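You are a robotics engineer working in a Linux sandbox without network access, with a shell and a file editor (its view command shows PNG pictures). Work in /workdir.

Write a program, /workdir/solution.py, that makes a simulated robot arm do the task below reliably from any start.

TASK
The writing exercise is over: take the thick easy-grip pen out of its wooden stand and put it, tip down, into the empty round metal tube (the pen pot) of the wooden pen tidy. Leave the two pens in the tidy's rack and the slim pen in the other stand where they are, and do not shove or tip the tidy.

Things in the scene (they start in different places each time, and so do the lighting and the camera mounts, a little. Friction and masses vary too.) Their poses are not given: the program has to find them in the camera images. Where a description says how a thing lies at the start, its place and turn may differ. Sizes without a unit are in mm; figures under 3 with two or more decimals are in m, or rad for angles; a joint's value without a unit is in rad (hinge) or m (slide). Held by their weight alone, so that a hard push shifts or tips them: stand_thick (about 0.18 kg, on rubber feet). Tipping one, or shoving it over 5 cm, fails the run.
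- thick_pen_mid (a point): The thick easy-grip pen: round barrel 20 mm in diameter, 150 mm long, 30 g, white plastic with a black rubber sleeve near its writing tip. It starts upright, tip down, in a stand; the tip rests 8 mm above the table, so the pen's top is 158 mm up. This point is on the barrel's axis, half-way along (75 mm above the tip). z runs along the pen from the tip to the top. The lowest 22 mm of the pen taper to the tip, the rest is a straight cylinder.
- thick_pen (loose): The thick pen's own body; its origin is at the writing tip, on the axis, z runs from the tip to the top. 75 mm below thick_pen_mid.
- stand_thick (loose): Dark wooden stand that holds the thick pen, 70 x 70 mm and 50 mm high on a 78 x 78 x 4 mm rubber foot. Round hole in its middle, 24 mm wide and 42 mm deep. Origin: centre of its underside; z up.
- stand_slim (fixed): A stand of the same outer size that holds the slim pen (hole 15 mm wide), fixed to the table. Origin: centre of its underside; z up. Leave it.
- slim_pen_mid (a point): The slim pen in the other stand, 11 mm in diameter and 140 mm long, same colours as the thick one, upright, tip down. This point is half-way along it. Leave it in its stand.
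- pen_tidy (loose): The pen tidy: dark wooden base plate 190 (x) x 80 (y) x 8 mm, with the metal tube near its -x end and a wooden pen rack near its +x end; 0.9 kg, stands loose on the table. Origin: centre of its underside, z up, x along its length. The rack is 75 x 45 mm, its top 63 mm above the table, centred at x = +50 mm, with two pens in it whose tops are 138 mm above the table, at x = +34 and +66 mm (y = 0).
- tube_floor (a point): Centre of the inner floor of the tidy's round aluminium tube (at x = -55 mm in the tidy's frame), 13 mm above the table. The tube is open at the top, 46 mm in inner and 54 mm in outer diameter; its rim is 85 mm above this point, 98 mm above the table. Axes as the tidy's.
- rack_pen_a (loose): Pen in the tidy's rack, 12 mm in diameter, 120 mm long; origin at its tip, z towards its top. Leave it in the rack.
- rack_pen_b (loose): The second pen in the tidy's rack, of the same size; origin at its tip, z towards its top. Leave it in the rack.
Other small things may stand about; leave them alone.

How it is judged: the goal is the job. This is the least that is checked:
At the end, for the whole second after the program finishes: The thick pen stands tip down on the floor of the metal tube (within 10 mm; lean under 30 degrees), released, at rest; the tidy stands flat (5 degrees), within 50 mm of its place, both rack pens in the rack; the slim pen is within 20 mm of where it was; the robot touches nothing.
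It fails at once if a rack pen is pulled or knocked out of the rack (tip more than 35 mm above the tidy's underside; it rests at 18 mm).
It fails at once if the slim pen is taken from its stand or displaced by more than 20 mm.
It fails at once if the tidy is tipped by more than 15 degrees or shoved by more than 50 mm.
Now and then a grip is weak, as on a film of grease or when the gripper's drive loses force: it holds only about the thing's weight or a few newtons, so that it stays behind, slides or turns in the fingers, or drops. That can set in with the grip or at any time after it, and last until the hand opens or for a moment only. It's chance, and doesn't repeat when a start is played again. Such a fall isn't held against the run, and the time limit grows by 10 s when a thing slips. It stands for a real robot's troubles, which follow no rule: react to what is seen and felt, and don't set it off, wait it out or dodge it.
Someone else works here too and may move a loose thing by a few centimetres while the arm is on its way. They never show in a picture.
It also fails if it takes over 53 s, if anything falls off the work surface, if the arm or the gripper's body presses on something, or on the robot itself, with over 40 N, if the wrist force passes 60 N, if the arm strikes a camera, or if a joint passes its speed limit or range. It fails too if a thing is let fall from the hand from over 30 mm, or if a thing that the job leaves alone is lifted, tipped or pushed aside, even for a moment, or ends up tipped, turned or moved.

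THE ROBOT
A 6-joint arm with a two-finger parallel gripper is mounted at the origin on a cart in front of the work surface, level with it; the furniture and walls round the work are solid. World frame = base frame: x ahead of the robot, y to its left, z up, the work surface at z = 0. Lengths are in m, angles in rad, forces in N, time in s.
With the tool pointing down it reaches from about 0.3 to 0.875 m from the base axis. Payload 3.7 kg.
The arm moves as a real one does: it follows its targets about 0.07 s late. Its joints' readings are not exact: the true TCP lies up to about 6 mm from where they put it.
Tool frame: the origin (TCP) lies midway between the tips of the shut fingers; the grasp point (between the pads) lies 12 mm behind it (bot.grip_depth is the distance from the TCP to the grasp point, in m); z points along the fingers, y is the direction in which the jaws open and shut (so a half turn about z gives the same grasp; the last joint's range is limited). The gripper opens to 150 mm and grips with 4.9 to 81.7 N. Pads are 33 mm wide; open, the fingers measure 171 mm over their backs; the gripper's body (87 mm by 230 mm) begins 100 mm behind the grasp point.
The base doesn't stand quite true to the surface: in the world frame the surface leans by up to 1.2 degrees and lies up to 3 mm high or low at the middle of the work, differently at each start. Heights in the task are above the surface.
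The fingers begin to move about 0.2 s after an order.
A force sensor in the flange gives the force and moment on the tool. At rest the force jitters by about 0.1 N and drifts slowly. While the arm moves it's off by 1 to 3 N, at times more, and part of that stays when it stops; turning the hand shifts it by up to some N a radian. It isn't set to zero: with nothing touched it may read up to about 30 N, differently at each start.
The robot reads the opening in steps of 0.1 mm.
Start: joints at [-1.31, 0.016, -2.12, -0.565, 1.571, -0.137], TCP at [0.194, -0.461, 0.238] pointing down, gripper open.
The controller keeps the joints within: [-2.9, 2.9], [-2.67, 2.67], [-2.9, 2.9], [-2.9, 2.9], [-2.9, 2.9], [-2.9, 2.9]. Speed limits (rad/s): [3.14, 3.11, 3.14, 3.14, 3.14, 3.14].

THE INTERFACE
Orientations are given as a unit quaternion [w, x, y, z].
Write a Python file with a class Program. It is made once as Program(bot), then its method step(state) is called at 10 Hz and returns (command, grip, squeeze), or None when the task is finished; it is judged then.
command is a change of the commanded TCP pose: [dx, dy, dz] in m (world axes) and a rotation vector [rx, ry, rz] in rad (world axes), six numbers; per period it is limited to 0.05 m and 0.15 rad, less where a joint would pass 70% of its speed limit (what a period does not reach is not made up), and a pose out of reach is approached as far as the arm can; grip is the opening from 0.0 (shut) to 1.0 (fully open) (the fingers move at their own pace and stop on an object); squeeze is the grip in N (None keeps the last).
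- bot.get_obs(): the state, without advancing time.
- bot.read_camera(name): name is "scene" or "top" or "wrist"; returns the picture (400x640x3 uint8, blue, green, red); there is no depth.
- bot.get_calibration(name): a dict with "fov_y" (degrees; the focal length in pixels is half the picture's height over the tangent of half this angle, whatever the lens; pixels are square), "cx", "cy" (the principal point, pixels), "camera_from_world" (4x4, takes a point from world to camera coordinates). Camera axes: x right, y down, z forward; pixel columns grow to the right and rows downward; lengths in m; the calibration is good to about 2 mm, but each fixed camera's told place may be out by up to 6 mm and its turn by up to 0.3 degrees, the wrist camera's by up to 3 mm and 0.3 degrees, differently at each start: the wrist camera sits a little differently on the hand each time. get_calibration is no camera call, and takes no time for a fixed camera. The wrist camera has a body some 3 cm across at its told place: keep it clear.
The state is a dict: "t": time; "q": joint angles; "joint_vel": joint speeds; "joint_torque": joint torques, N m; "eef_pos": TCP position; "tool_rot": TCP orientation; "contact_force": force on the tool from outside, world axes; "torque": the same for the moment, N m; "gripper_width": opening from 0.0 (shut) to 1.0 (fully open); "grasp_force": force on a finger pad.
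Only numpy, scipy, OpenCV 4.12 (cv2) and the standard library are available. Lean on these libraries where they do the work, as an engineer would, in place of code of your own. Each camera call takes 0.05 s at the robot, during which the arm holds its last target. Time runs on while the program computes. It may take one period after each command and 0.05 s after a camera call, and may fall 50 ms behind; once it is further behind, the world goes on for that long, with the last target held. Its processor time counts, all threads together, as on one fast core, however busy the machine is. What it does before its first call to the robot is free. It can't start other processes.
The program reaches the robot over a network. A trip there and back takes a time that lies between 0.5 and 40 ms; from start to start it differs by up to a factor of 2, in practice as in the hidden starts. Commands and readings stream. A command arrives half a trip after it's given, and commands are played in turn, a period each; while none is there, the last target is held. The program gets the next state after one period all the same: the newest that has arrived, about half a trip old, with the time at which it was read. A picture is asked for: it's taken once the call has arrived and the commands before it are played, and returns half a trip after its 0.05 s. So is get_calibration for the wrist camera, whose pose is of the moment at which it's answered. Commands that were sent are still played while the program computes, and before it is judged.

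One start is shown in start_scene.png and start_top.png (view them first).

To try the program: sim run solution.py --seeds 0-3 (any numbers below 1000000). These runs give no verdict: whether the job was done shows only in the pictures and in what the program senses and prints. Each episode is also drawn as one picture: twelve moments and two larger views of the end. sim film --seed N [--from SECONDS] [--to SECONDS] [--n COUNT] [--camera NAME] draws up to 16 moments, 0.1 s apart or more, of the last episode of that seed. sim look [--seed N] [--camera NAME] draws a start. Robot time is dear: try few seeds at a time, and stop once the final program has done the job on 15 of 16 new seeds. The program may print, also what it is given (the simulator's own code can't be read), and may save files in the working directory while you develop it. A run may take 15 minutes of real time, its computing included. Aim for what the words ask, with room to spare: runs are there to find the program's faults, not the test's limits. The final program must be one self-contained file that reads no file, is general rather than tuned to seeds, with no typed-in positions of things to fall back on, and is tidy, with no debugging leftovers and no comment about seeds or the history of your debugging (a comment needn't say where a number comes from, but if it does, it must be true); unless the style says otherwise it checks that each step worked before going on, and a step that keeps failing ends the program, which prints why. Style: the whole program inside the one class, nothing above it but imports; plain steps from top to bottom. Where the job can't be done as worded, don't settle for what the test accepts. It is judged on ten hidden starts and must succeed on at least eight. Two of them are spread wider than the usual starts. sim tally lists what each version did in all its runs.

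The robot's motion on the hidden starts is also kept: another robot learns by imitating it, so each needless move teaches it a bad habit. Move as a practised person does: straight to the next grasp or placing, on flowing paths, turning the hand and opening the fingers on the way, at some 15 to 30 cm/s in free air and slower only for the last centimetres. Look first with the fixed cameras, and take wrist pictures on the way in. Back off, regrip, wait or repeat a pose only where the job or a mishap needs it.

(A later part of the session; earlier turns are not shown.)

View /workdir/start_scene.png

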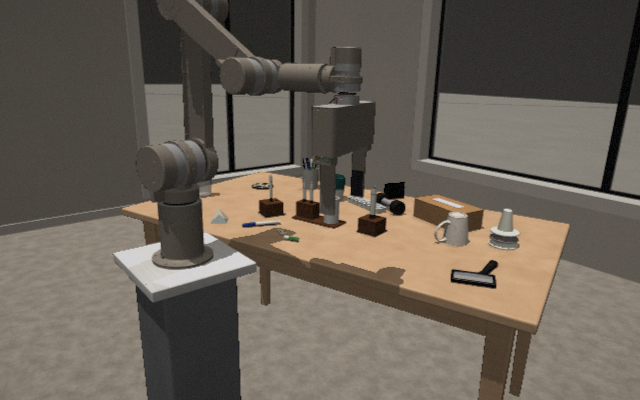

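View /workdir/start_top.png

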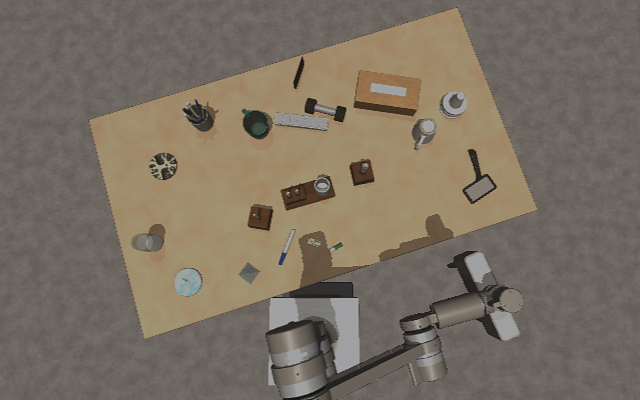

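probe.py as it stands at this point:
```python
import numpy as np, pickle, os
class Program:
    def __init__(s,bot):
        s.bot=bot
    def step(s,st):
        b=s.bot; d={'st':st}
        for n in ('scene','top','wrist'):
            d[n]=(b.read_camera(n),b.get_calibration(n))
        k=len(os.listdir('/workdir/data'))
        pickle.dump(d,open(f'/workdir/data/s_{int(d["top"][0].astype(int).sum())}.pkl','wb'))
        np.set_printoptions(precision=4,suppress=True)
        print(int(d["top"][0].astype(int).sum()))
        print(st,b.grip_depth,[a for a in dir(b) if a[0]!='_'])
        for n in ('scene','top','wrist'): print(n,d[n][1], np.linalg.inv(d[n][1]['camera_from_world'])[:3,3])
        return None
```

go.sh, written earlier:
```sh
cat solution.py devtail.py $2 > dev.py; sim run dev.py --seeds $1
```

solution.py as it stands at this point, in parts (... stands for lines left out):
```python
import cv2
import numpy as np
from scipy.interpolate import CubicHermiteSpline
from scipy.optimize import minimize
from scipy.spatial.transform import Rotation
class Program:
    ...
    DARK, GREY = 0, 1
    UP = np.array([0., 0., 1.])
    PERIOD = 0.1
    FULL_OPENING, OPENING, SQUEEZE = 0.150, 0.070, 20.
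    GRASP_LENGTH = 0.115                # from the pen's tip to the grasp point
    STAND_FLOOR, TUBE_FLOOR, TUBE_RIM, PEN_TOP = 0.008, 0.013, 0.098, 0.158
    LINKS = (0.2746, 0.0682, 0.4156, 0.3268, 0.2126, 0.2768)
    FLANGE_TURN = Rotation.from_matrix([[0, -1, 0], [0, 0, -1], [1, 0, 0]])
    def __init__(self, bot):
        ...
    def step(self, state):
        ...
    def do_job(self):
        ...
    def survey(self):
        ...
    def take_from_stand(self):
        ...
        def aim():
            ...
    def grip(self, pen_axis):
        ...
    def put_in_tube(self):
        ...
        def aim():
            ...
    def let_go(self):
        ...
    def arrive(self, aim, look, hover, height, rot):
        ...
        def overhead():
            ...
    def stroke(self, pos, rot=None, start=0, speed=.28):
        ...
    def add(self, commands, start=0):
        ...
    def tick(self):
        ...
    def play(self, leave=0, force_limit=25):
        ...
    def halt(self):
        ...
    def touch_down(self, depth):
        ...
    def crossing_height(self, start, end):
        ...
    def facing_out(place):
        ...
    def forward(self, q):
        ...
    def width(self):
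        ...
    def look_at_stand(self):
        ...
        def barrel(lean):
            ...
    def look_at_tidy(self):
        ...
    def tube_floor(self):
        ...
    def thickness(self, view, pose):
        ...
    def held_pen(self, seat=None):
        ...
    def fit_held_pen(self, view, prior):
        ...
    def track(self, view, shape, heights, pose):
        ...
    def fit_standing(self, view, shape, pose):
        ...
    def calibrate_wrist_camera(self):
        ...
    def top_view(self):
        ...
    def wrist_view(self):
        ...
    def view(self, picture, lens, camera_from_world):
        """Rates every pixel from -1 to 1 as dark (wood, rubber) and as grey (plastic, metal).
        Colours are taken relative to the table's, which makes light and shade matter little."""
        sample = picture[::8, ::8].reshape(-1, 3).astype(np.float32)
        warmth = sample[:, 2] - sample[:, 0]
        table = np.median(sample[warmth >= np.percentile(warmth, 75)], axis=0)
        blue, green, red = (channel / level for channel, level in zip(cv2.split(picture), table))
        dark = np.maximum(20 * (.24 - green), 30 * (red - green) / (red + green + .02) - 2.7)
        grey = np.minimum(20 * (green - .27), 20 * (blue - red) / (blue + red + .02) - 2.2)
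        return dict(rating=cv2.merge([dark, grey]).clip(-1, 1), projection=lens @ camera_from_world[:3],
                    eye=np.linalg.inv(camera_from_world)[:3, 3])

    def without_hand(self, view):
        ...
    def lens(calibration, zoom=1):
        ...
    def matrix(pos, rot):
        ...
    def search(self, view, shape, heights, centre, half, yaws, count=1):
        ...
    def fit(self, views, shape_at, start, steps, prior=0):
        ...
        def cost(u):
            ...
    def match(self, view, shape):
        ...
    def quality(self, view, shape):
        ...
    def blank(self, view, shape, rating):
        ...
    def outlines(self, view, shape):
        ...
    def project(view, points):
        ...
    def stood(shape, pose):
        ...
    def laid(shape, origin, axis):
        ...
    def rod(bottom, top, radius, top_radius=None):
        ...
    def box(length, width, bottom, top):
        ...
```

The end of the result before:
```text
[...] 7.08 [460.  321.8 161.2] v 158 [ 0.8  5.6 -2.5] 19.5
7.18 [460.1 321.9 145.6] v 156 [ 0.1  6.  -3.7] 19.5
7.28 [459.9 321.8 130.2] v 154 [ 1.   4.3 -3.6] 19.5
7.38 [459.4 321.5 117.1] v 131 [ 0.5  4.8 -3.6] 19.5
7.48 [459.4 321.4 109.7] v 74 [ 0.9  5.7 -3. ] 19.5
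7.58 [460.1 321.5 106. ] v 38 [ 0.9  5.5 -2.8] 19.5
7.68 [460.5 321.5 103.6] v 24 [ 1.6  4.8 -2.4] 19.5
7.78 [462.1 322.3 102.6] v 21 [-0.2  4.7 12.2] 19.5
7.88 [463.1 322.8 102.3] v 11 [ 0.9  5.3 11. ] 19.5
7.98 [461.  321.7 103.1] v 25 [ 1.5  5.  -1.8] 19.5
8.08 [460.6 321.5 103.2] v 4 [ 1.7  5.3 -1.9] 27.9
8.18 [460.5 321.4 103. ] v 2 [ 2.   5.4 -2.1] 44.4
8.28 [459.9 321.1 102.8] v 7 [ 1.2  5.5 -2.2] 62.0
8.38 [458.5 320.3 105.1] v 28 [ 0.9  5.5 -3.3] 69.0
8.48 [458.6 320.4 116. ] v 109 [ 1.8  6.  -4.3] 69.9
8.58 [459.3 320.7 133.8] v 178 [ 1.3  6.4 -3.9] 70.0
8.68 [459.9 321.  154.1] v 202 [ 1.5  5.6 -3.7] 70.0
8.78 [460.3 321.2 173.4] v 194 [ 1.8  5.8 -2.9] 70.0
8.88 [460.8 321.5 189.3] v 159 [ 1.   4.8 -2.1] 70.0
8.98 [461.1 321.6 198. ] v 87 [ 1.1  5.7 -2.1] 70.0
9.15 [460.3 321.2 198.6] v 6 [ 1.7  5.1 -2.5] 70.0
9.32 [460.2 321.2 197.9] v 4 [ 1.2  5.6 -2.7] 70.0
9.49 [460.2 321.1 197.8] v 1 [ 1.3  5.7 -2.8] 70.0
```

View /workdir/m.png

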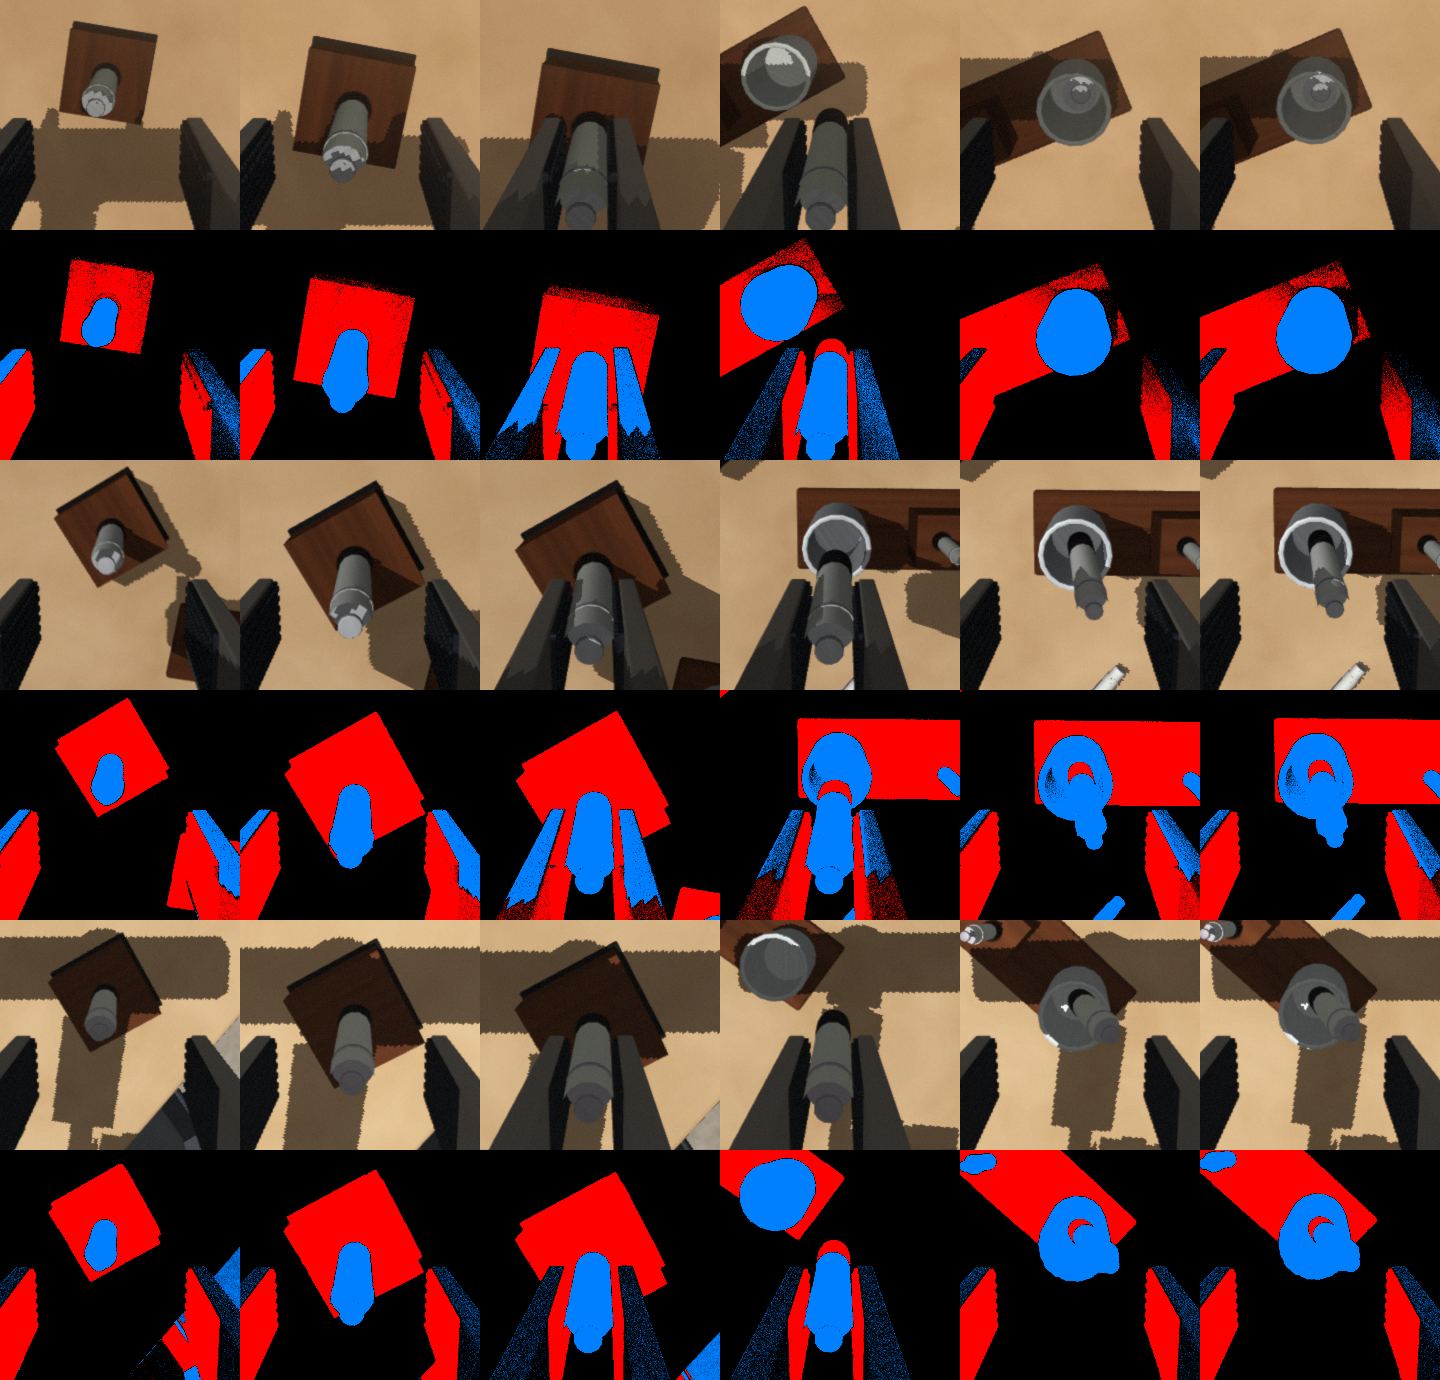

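```bash
cd /workdir; sh go.sh 4-11 | grep -v "lean\|drawn"
```

```text
seed 4: ran (10.72 s, 0.12 s of it while the program computed)
  peaks (forces smoothed over 0.04 s; joint_speed as a share of its limit): {'wrist_N': 13.35, 'joint_speed': 0.27}
  printed:
    thickness 96; thickness -200; survey [560.2 225.5  -3.5] [ 442.9 -242.9   -3.9] [519.4  56.8  12.1] mount [  73.5    6.1 -206.7]
    2.9 stand [ 7.3 -2.1 -6.6] z -10.0 q 0.92 tcp [ -64.2 -102.5  249.5]
    3.3 stand [-2.3 -3.9 -2.4] z -12.5 q 0.94 tcp [ -4.5  -8.5 222.7]
    4.0 stand [-0.5 -0.4  0. ] z -12.5 q 0.99 tcp [  1.6   0.8 143.7]
        seat [  0.3 112.9   0.2] w 19.5 f 20.0
        seat [  0.3 112.8   0.2] w 19.5 f 20.0
    5.7 tidy  [  7.9 -11.8 -10.4] z -11.3 q 0.89 tcp [-25.3 147.7 253.2]
        seat [  0.3 112.8   0.2] w 19.5 f 20.0
    6.1 tidy  [-0.5  4.1  0.8] z -10.4 q 0.88 tcp [-42.5  68.4 244.7]
    touch True [-3.2 -3.1 -3.  -2.8 -2.9 -1.9 -2.2 -2.6  7.4] tip-floor [ 0.7 -0.1  0.5]
    The pen stands in the tube (8.8 s).
    log 442242 cpu [0.6, 0.1, 0.13, 0.08, 0.07, 0.17, 0.15]
seed 5: ran (10.61 s, 0.33 s of it while the program computed)
  peaks (forces smoothed over 0.04 s; joint_speed as a share of its limit): {'wrist_N': 13.53, 'joint_speed': 0.33}
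  printed:
    thickness 87; thickness -201; survey [506.  -44.   -0.7] [609.9 259.2  -3.9] [ 464.8 -318.9    7.8] mount [  73.5    5.2 -206.7]
    2.0 stand [  3.3   0.  -10.9] z -11.6 q 0.93 tcp [-75.9 -95.  250.4]
    2.5 stand [-1.6 -2.5 -0.2] z -11.8 q 0.97 tcp [ -7.5 -10.5 220.7]
    3.2 stand [-0.3 -0.2  3.2] z -8.6 q 0.99 tcp [  0.1  -0.2 140.3]
        seat [  1.4 117.7  -0.1] w 19.5 f 20.0
        seat [  1.5 117.4  -0.1] w 19.5 f 20.0
    5.4 tidy  [ 1.5 -4.4 -7.9] z -13.2 q 0.76 tcp [-38.4 110.2 253.7]
        seat [  1.5 117.4  -0.1] w 19.5 f 20.0
    5.7 tidy  [-0.8 -2.4 -0.7] z -13.9 q 0.84 tcp [-44.6  61.2 251.6]
    touch True [-2.  -1.4 -0.9 -2.9 -2.4 -2.3 -1.3 -1.1 -1.7  8.1] tip-floor [ 0.5 -0.4 -2.5]
    The pen stands in the tube (8.6 s).
    log 609259 cpu [0.75, 0.09, 0.11, 0.11, 0.07, 0.32, 0.32]
seed 6: ran (2.28 s, 0.07 s of it while the program computed)
  peaks (forces smoothed over 0.04 s; joint_speed as a share of its limit): {'wrist_N': 0.04, 'joint_speed': 0.0}
  printed:
    Stopped at 0.0 s: the tidy is not in the top picture
    log x cpu [0.39]
seed 7: ran (11.31 s, 0.14 s of it while the program computed)
  peaks (forces smoothed over 0.04 s; joint_speed as a share of its limit): {'wrist_N': 18.26, 'joint_speed': 0.25}
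  printed:
    thickness 120; thickness -156; survey [624.6 -77.1  -1.8] [ 441.4 -161.6   -3.1] [455.7 385.1   8.1] mount [  73.5    6.7 -206.7]
    2.2 stand [-6.3 -0.4 -7.6] z -9.3 q 0.97 tcp [-83.5 -79.  248.4]
    2.7 stand [-0.2 -1.6  1.6] z -7.7 q 0.98 tcp [-11.2  -9.5 218.7]
    3.3 stand [ 0.1 -0.4  4.9] z -2.8 q 0.99 tcp [  0.2  -0.2 144.1]
        seat [  1.7 117.9   0.8] w 19.5 f 20.0
        seat [  1.9 117.6   0.9] w 19.5 f 20.0
    6.2 tidy  [-3.2 -8.5  3.2] z -1.7 q 0.93 tcp [  95.9 -114.8  243.1]
        seat [  2.1 118.4   1.2] w 19.5 f 20.0
    6.5 tidy  [ 1.4 -0.7  1.2] z -0.6 q 0.97 tcp [ 77.3 -66.  241.1]
    touch True [ 1.2  1.8 -0.5 -0.3  0.7  1.   1.2  0.6  1.2 16.1] tip-floor [ 2.1  0.8 -0.1]
    The pen stands in the tube (9.3 s).
    log 441161 cpu [0.74, 0.12, 0.13, 0.14, 0.17, 0.17]
seed 8: ran (12.26 s, 0.15 s of it while the program computed)
  peaks (forces smoothed over 0.04 s; joint_speed as a share of its limit): {'wrist_N': 16.59, 'joint_speed': 0.33}
  printed:
    thickness 104; thickness -220; survey [454.1 220.2  -2. ] [644.3 -97.2  -1.9] [ 493.1 -283.4    9.4] mount [  73.5    7.  -206.7]
    2.8 stand [ 2.1 -3.2 -2.4] z -4.3 q 0.89 tcp [ -38.4 -107.5  242.8]
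    3.3 stand [-1.9 -1.2 -6.4] z -10.7 q 0.95 tcp [ -1.7 -12.1 225.3]
    3.9 stand [-0.  -0.2  1.4] z -9.3 q 0.99 tcp [  0.7   0.2 143.5]
        seat [  1.7 116.   -0. ] w 19.5 f 20.0
        seat [  2.1 115.1   0.1] w 19.5 f 20.0
    7.1 tidy  [-3.2 -4.2 -4.3] z -7.9 q 0.91 tcp [-43.2  80.5 298.3]
        seat [  2.2 115.   -0. ] w 19.5 f 20.0
    7.5 tidy  [ 0.6  3.4 -0.2] z -8.1 q 0.91 tcp [-38.2 -29.8 271.1]
    touch True [ 5.3  6.4  4.4  4.3  5.7  4.9  5.5  5.1  5.3 19.4] tip-floor [ 1.7 -1.4 -1.1]
    The pen stands in the tube (10.3 s).
    log 644097 cpu [0.61, 0.13, 0.11, 0.11, 0.07, 0.13, 0.15]
seed 9: ran (10.15 s, 0.28 s of it while the program computed)
  peaks (forces smoothed over 0.04 s; joint_speed as a share of its limit): {'wrist_N': 17.6, 'joint_speed': 0.35}
  printed:
    thickness 122; thickness -149; survey [ 455.8 -107.4   -3.9] [ 489.9 -324.1   -1.2] [561.7 154.1   9.7] mount [  73.5    4.7 -206.8]
    1.8 stand [-7.2  0.6 -6.1] z -10.0 q 0.84 tcp [-64.9 -96.2 249. ]
    2.2 stand [-6.  -3.3 -8.3] z -18.3 q 0.85 tcp [ -0.9 -10.4 231. ]
    3.0 stand [-1.8 -2.3  4.7] z -13.5 q 0.90 tcp [  8.3  -0.1 142.1]
        seat [ -9.  103.6   0.9] w 19.5 f 20.0
        seat [ -9.3 104.1   0.3] w 19.5 f 20.0
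    5.2 tidy  [ -7.1  -3.1 -10.6] z -13.9 q 0.83 tcp [ -38.7 -157.4  242. ]
        seat [ -9.3 104.1   0.3] w 19.5 f 20.0
    5.6 tidy  [0.5 1.1 0.6] z -13.4 q 0.83 tcp [ -20.2 -112.1  238.7]
    touch True [-4.9 -5.5 -6.  -5.9 -5.1 -5.4 -4.7 10.4] tip-floor [ 2.6 -0.3  5.7]
    The pen stands in the tube (8.1 s).
    log 489324 cpu [0.63, 0.16, 0.24, 0.09, 0.07, 0.26, 0.25]
seed 10: ran (2.27 s, 0.12 s of it while the program computed)
  peaks (forces smoothed over 0.04 s; joint_speed as a share of its limit): {'wrist_N': 0.03, 'joint_speed': 0.0}
  printed:
    Stopped at 0.0 s: the tidy is not in the top picture
    log x cpu [0.39]
seed 11: ran (12.22 s, 0.2 s of it while the program computed)
  peaks (forces smoothed over 0.04 s; joint_speed as a share of its limit): {'wrist_N': 12.49, 'joint_speed': 0.33}
  printed:
    thickness 174; thickness -159; survey [452.5 193.1  -2.3] [462.5 -66.5   0.2] [ 470.5 -324.4    9.2] mount [  73.5    4.8 -206.8]
    2.8 stand [ 8.9  1.7 -8.1] z -10.4 q 0.85 tcp [ -48.7 -113.1  249.4]
    3.2 stand [ 0.9 -4.2 -2.8] z -13.2 q 0.85 tcp [ -6.3 -10.9 224. ]
    3.9 stand [-1.5 -2.6 -0.5] z -13.7 q 0.97 tcp [  1.2   2.  145.2]
        seat [ -2.3 113.3  -0.5] w 19.5 f 20.0
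        seat [ -2.3 117.2  -1.2] w 19.5 f 20.0
    7.2 tidy  [-0.7 -6.1 -5.6] z -9.4 q 0.88 tcp [ 36.2 164.6 296.1]
        seat [ -2.3 117.2  -1.2] w 19.5 f 20.0
    7.7 tidy  [ 1.1  4.7 -2.1] z -11.5 q 0.89 tcp [ 35.9  53.  275. ]
    touch True [-4.2 -3.7 -5.2 -4.5 -4.3 -3.8 -3.1  2.2] tip-floor [ 0.8 -0.2  3.9]
    The pen stands in the tube (10.2 s).
    log 462066 cpu [0.67, 0.18, 0.11, 0.11, 0.07, 0.17, 0.15]
8 run
```

```bash
cd /workdir; sim run probe.py --seeds 6 >/dev/null; cat > show2.py <<'E'
import sys,pickle,cv2,numpy as np,glob
from solution import Program
s=Program(None)
def cls(im):
    g=s.view(im,np.eye(3),np.eye(4))['rating'].clip(0);return (np.dstack([g[...,1],g[...,1]*.5,g[...,0]])*255).astype(np.uint8)
L=lambda n:pickle.load(open(f'data/run_{n}.pkl','rb'))[1]
s6=[f for f in glob.glob('data/s_*') if '8694' not in f and '8852' not in f][0]
ims=[pickle.load(open(s6,'rb'))['top'][0],L('x')[1]['im'],L('489324')[2]['im'],L('609259')[6]['im']]
cv2.imwrite('m.png',np.vstack([np.hstack([i,cls(i)]) for i in ims]))
E
python3 show2.py
```

View /workdir/m.png

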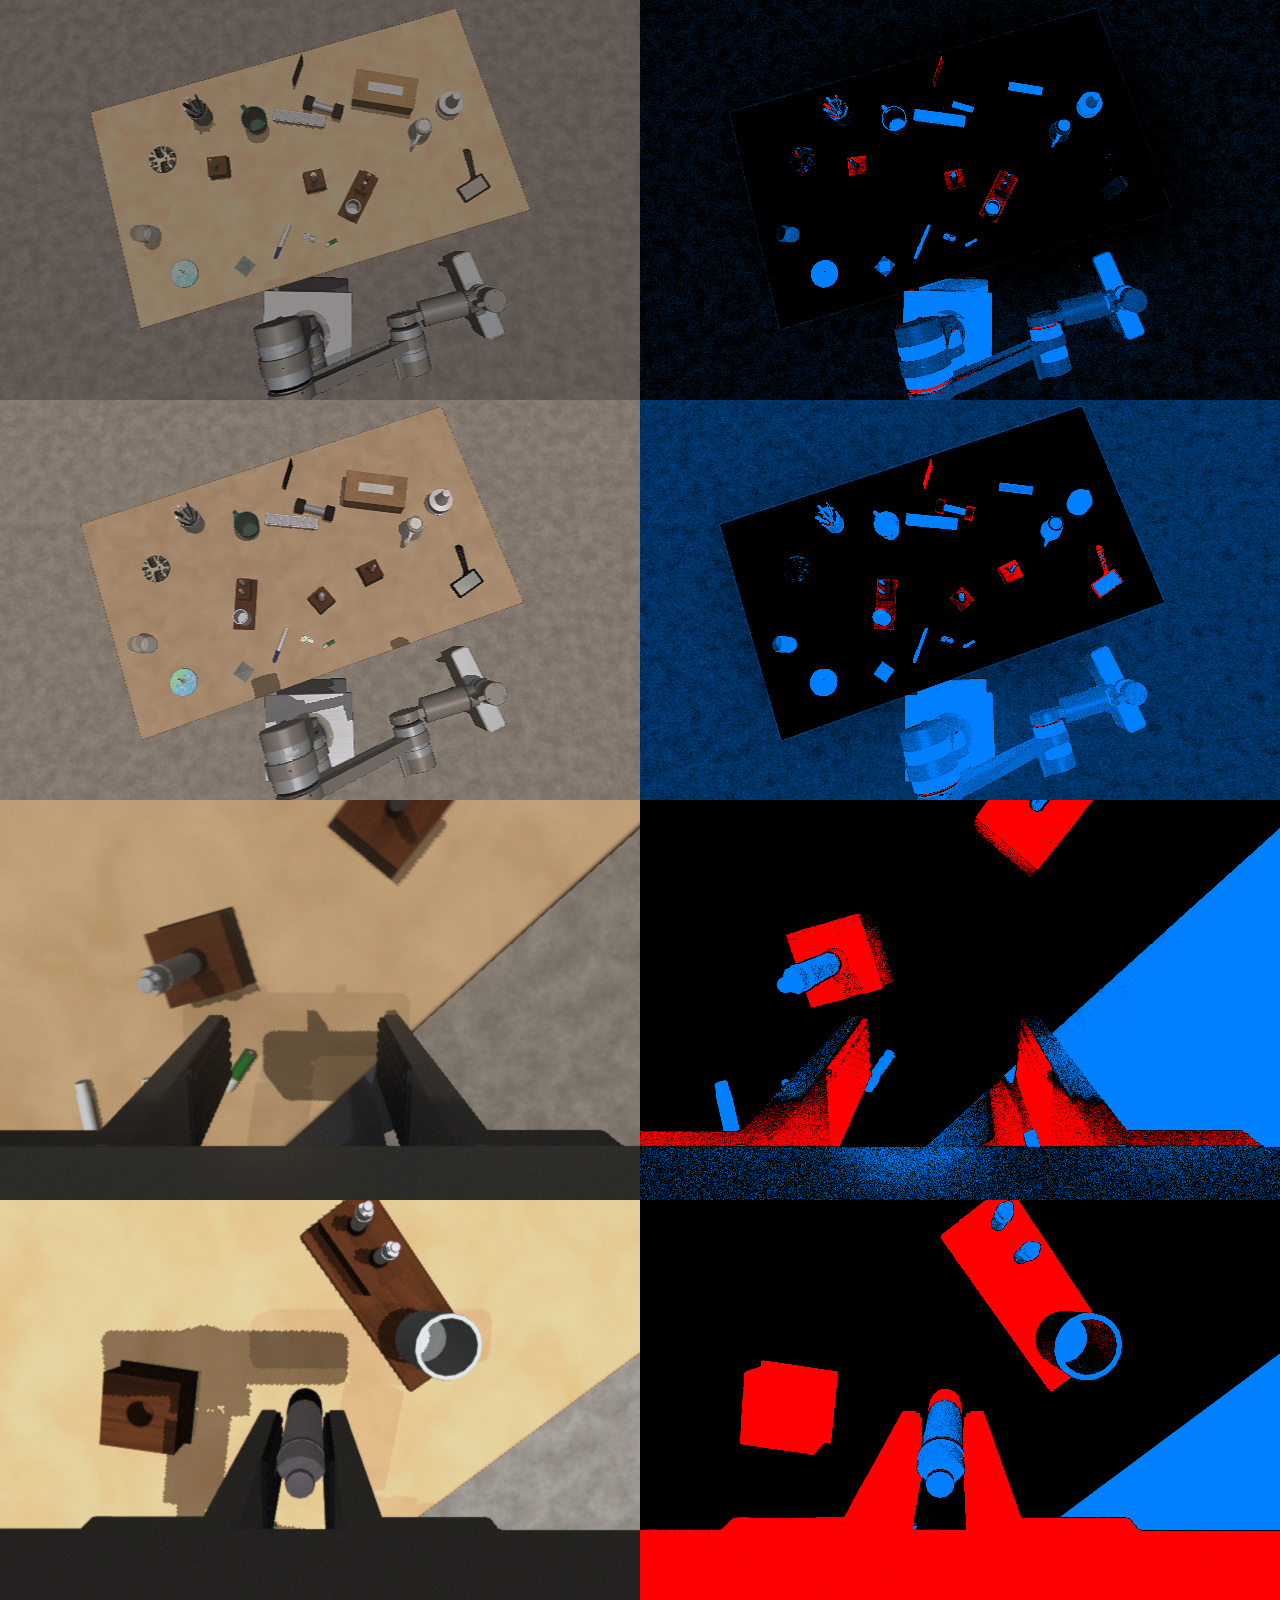

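```bash
cd /workdir; python3 - <<'E'
import re
s=open('solution.py').read()
a=s.index('        blue, green, red = (channel');b=s.index('        return dict(rating=')
s=s[:a]+'''        colours = cv2.multiply(cv2.blur(picture, (2, 2)) if 0 else picture, (*(1 / table).tolist(), 0), dtype=cv2.CV_32F)
        darkest = cv2.erode(cv2.resize(colours, None, fx=.25, fy=.25, interpolation=cv2.INTER_AREA).min(2), np.ones((21, 21)))
        glare = cv2.resize(cv2.blur(np.clip(darkest - .04, 0, .3), (9, 9)), picture.shape[1::-1])
        blue, green, red = ((channel - glare) / (1 - glare) for channel in cv2.split(colours))
        dark = np.maximum(15 * (.24 - green), 30 * (red - green) / (abs(red + green) + .02) - 2.4)
        grey = np.minimum(15 * (green - .18), 20 * (blue - red) / (abs(blue + red) + .02) - 2.2)
'''+s[b:]
s=s.replace("cv2.blur(picture, (2, 2)) if 0 else picture","picture")
open('solution.py','w').write(s)
E
for i in $(seq 12 35); do sim look --seed $i --camera top; done | tail -1; python3 show2.py; cat > show3.py <<'E'
import cv2,numpy as np
from solution import Program
s=Program(None)
def cls(im):
    g=s.view(cv2.resize(im,None,fx=2,fy=2),np.eye(3),np.eye(4))['rating'].clip(0);return cv2.resize((np.dstack([g[...,1],g[...,1]*.5,g[...,0]])*255).astype(np.uint8),(640,400),interpolation=cv2.INTER_AREA)
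ims=[cv2.imread(f'pics/look_{i}.png') for i in range(6,30)]
T=[np.hstack([i[130:260,170:440],cls(i)[130:260,170:440]]) for i in ims]
cv2.imwrite('m2.png',np.vstack([np.hstack(T[i:i+3]) for i in range(0,24,3)]))
E
python3 show3.py
```

View /workdir/m.png

View /workdir/m2.png

```text
picture: /workdir/pics/look_29.png
```

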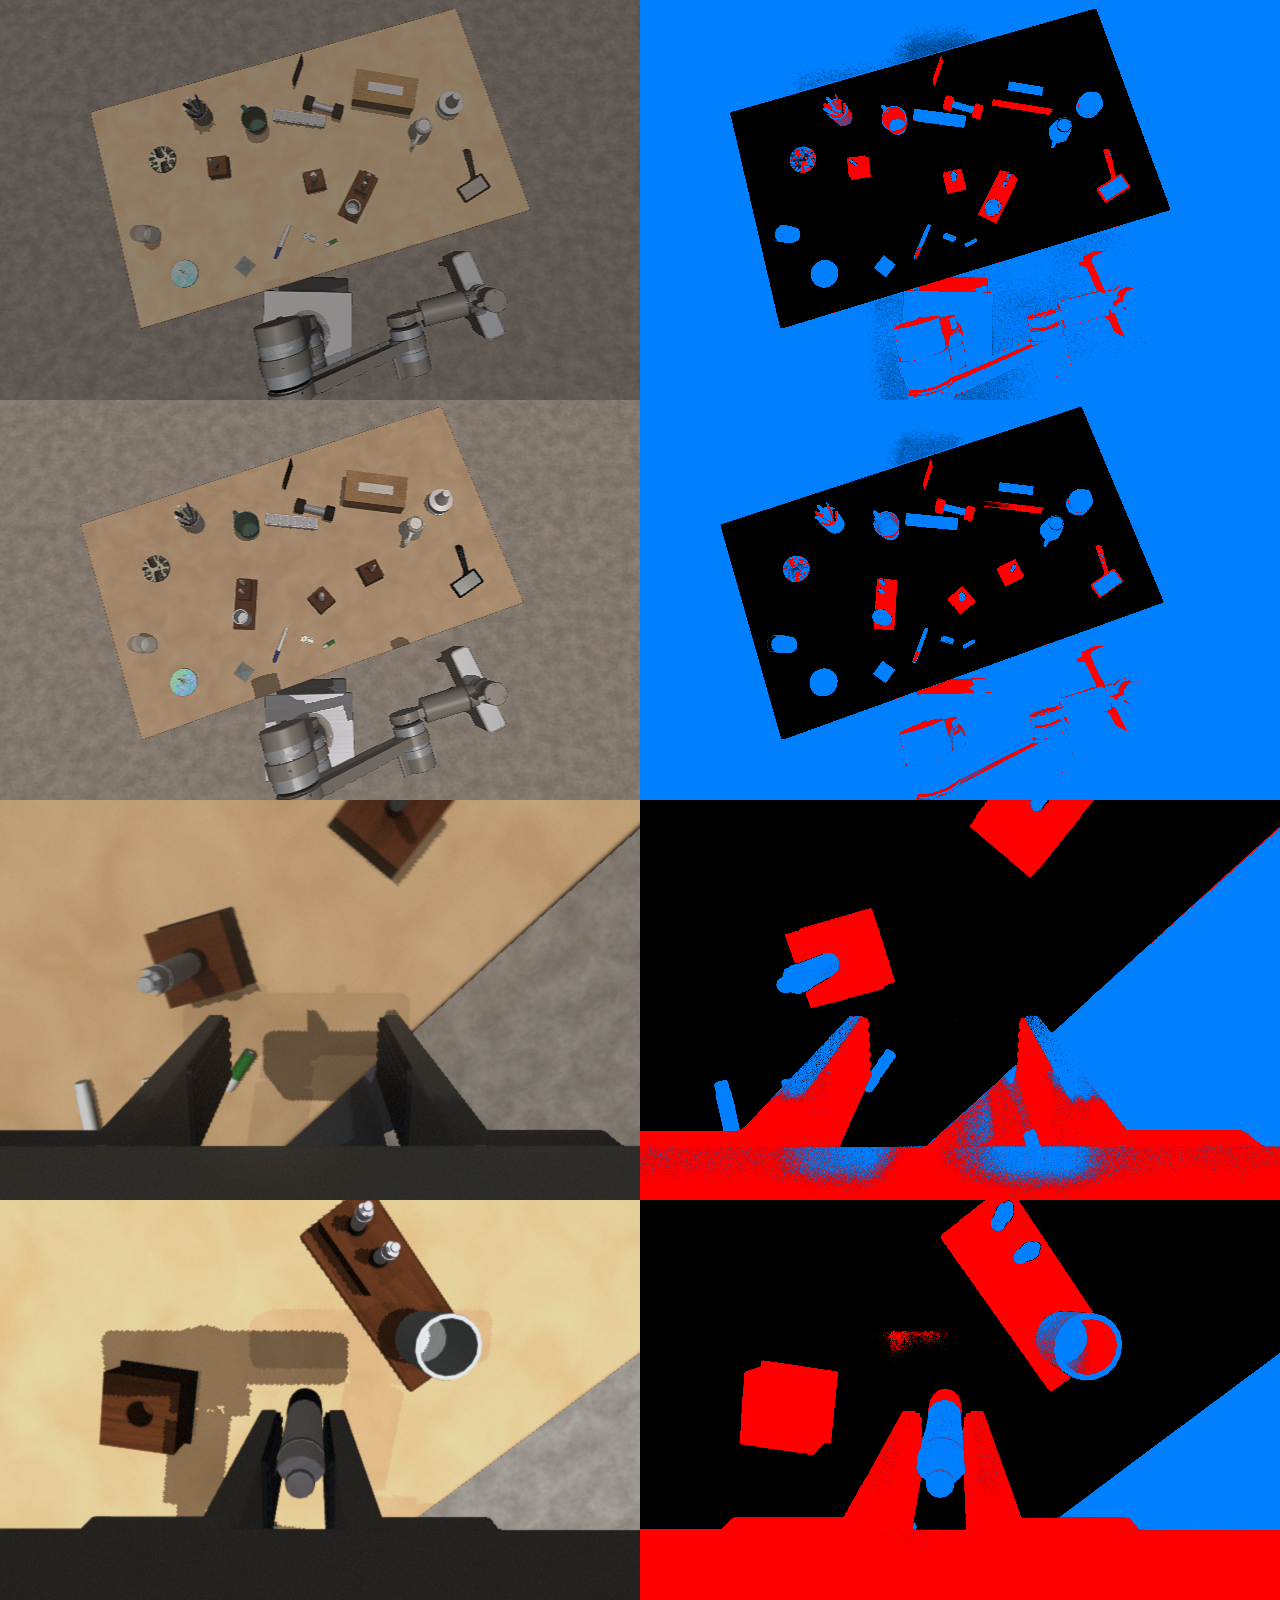

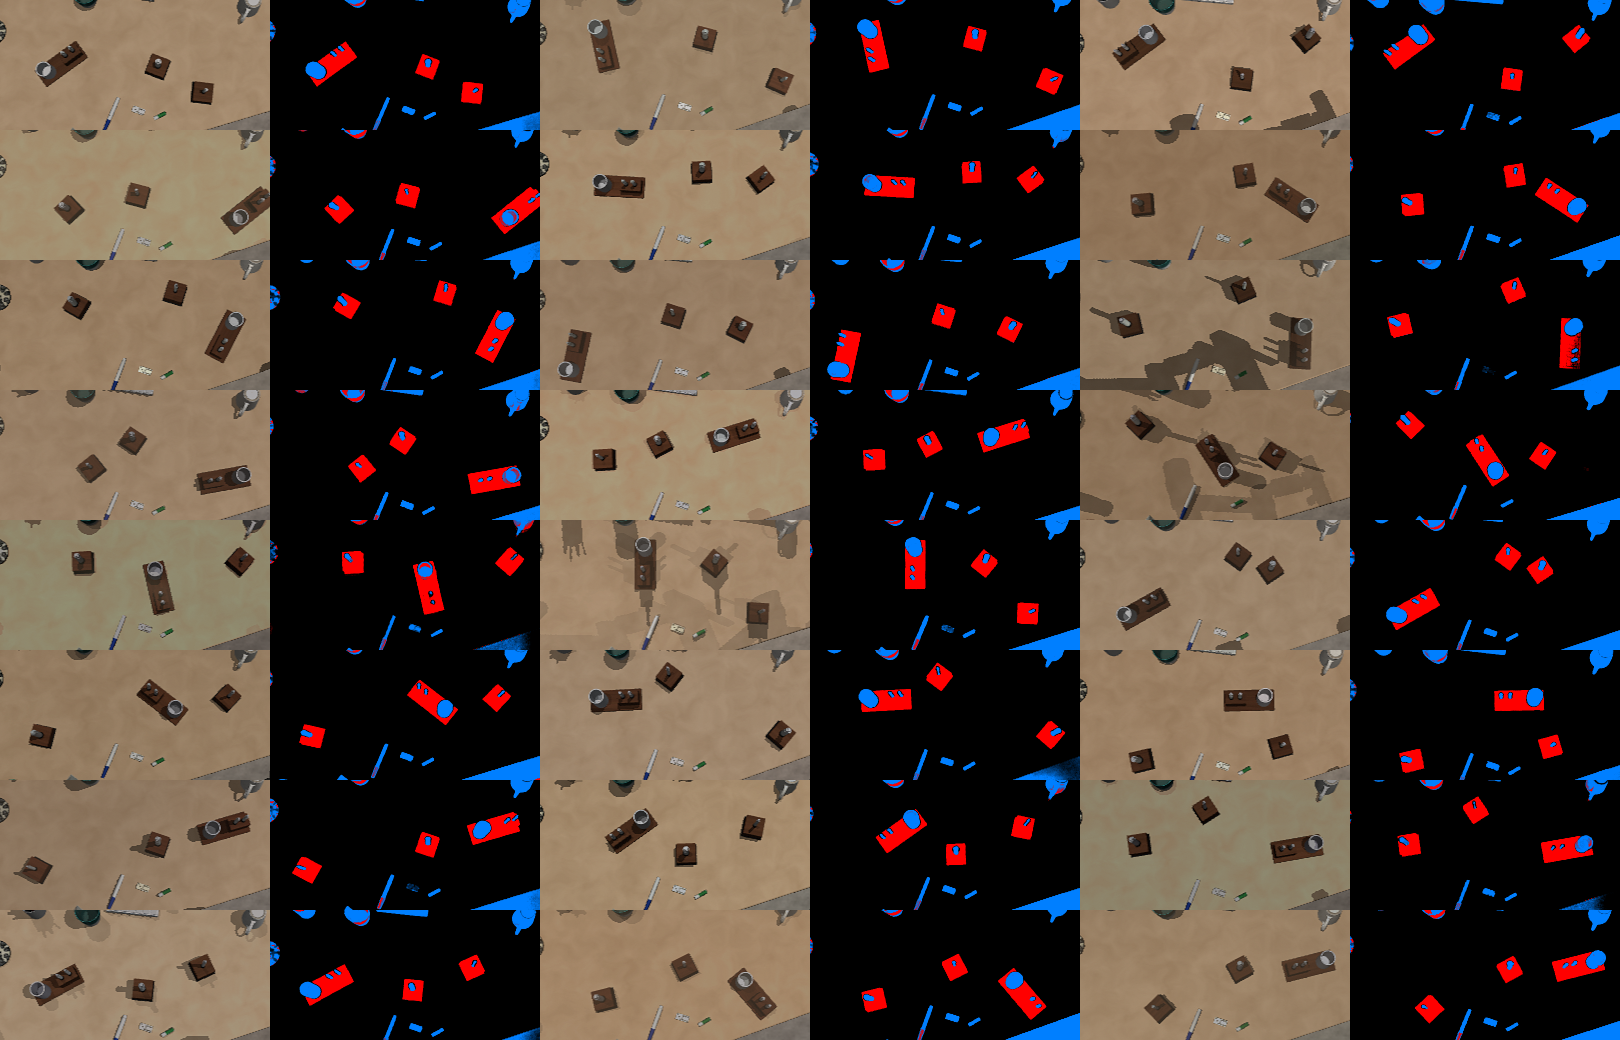

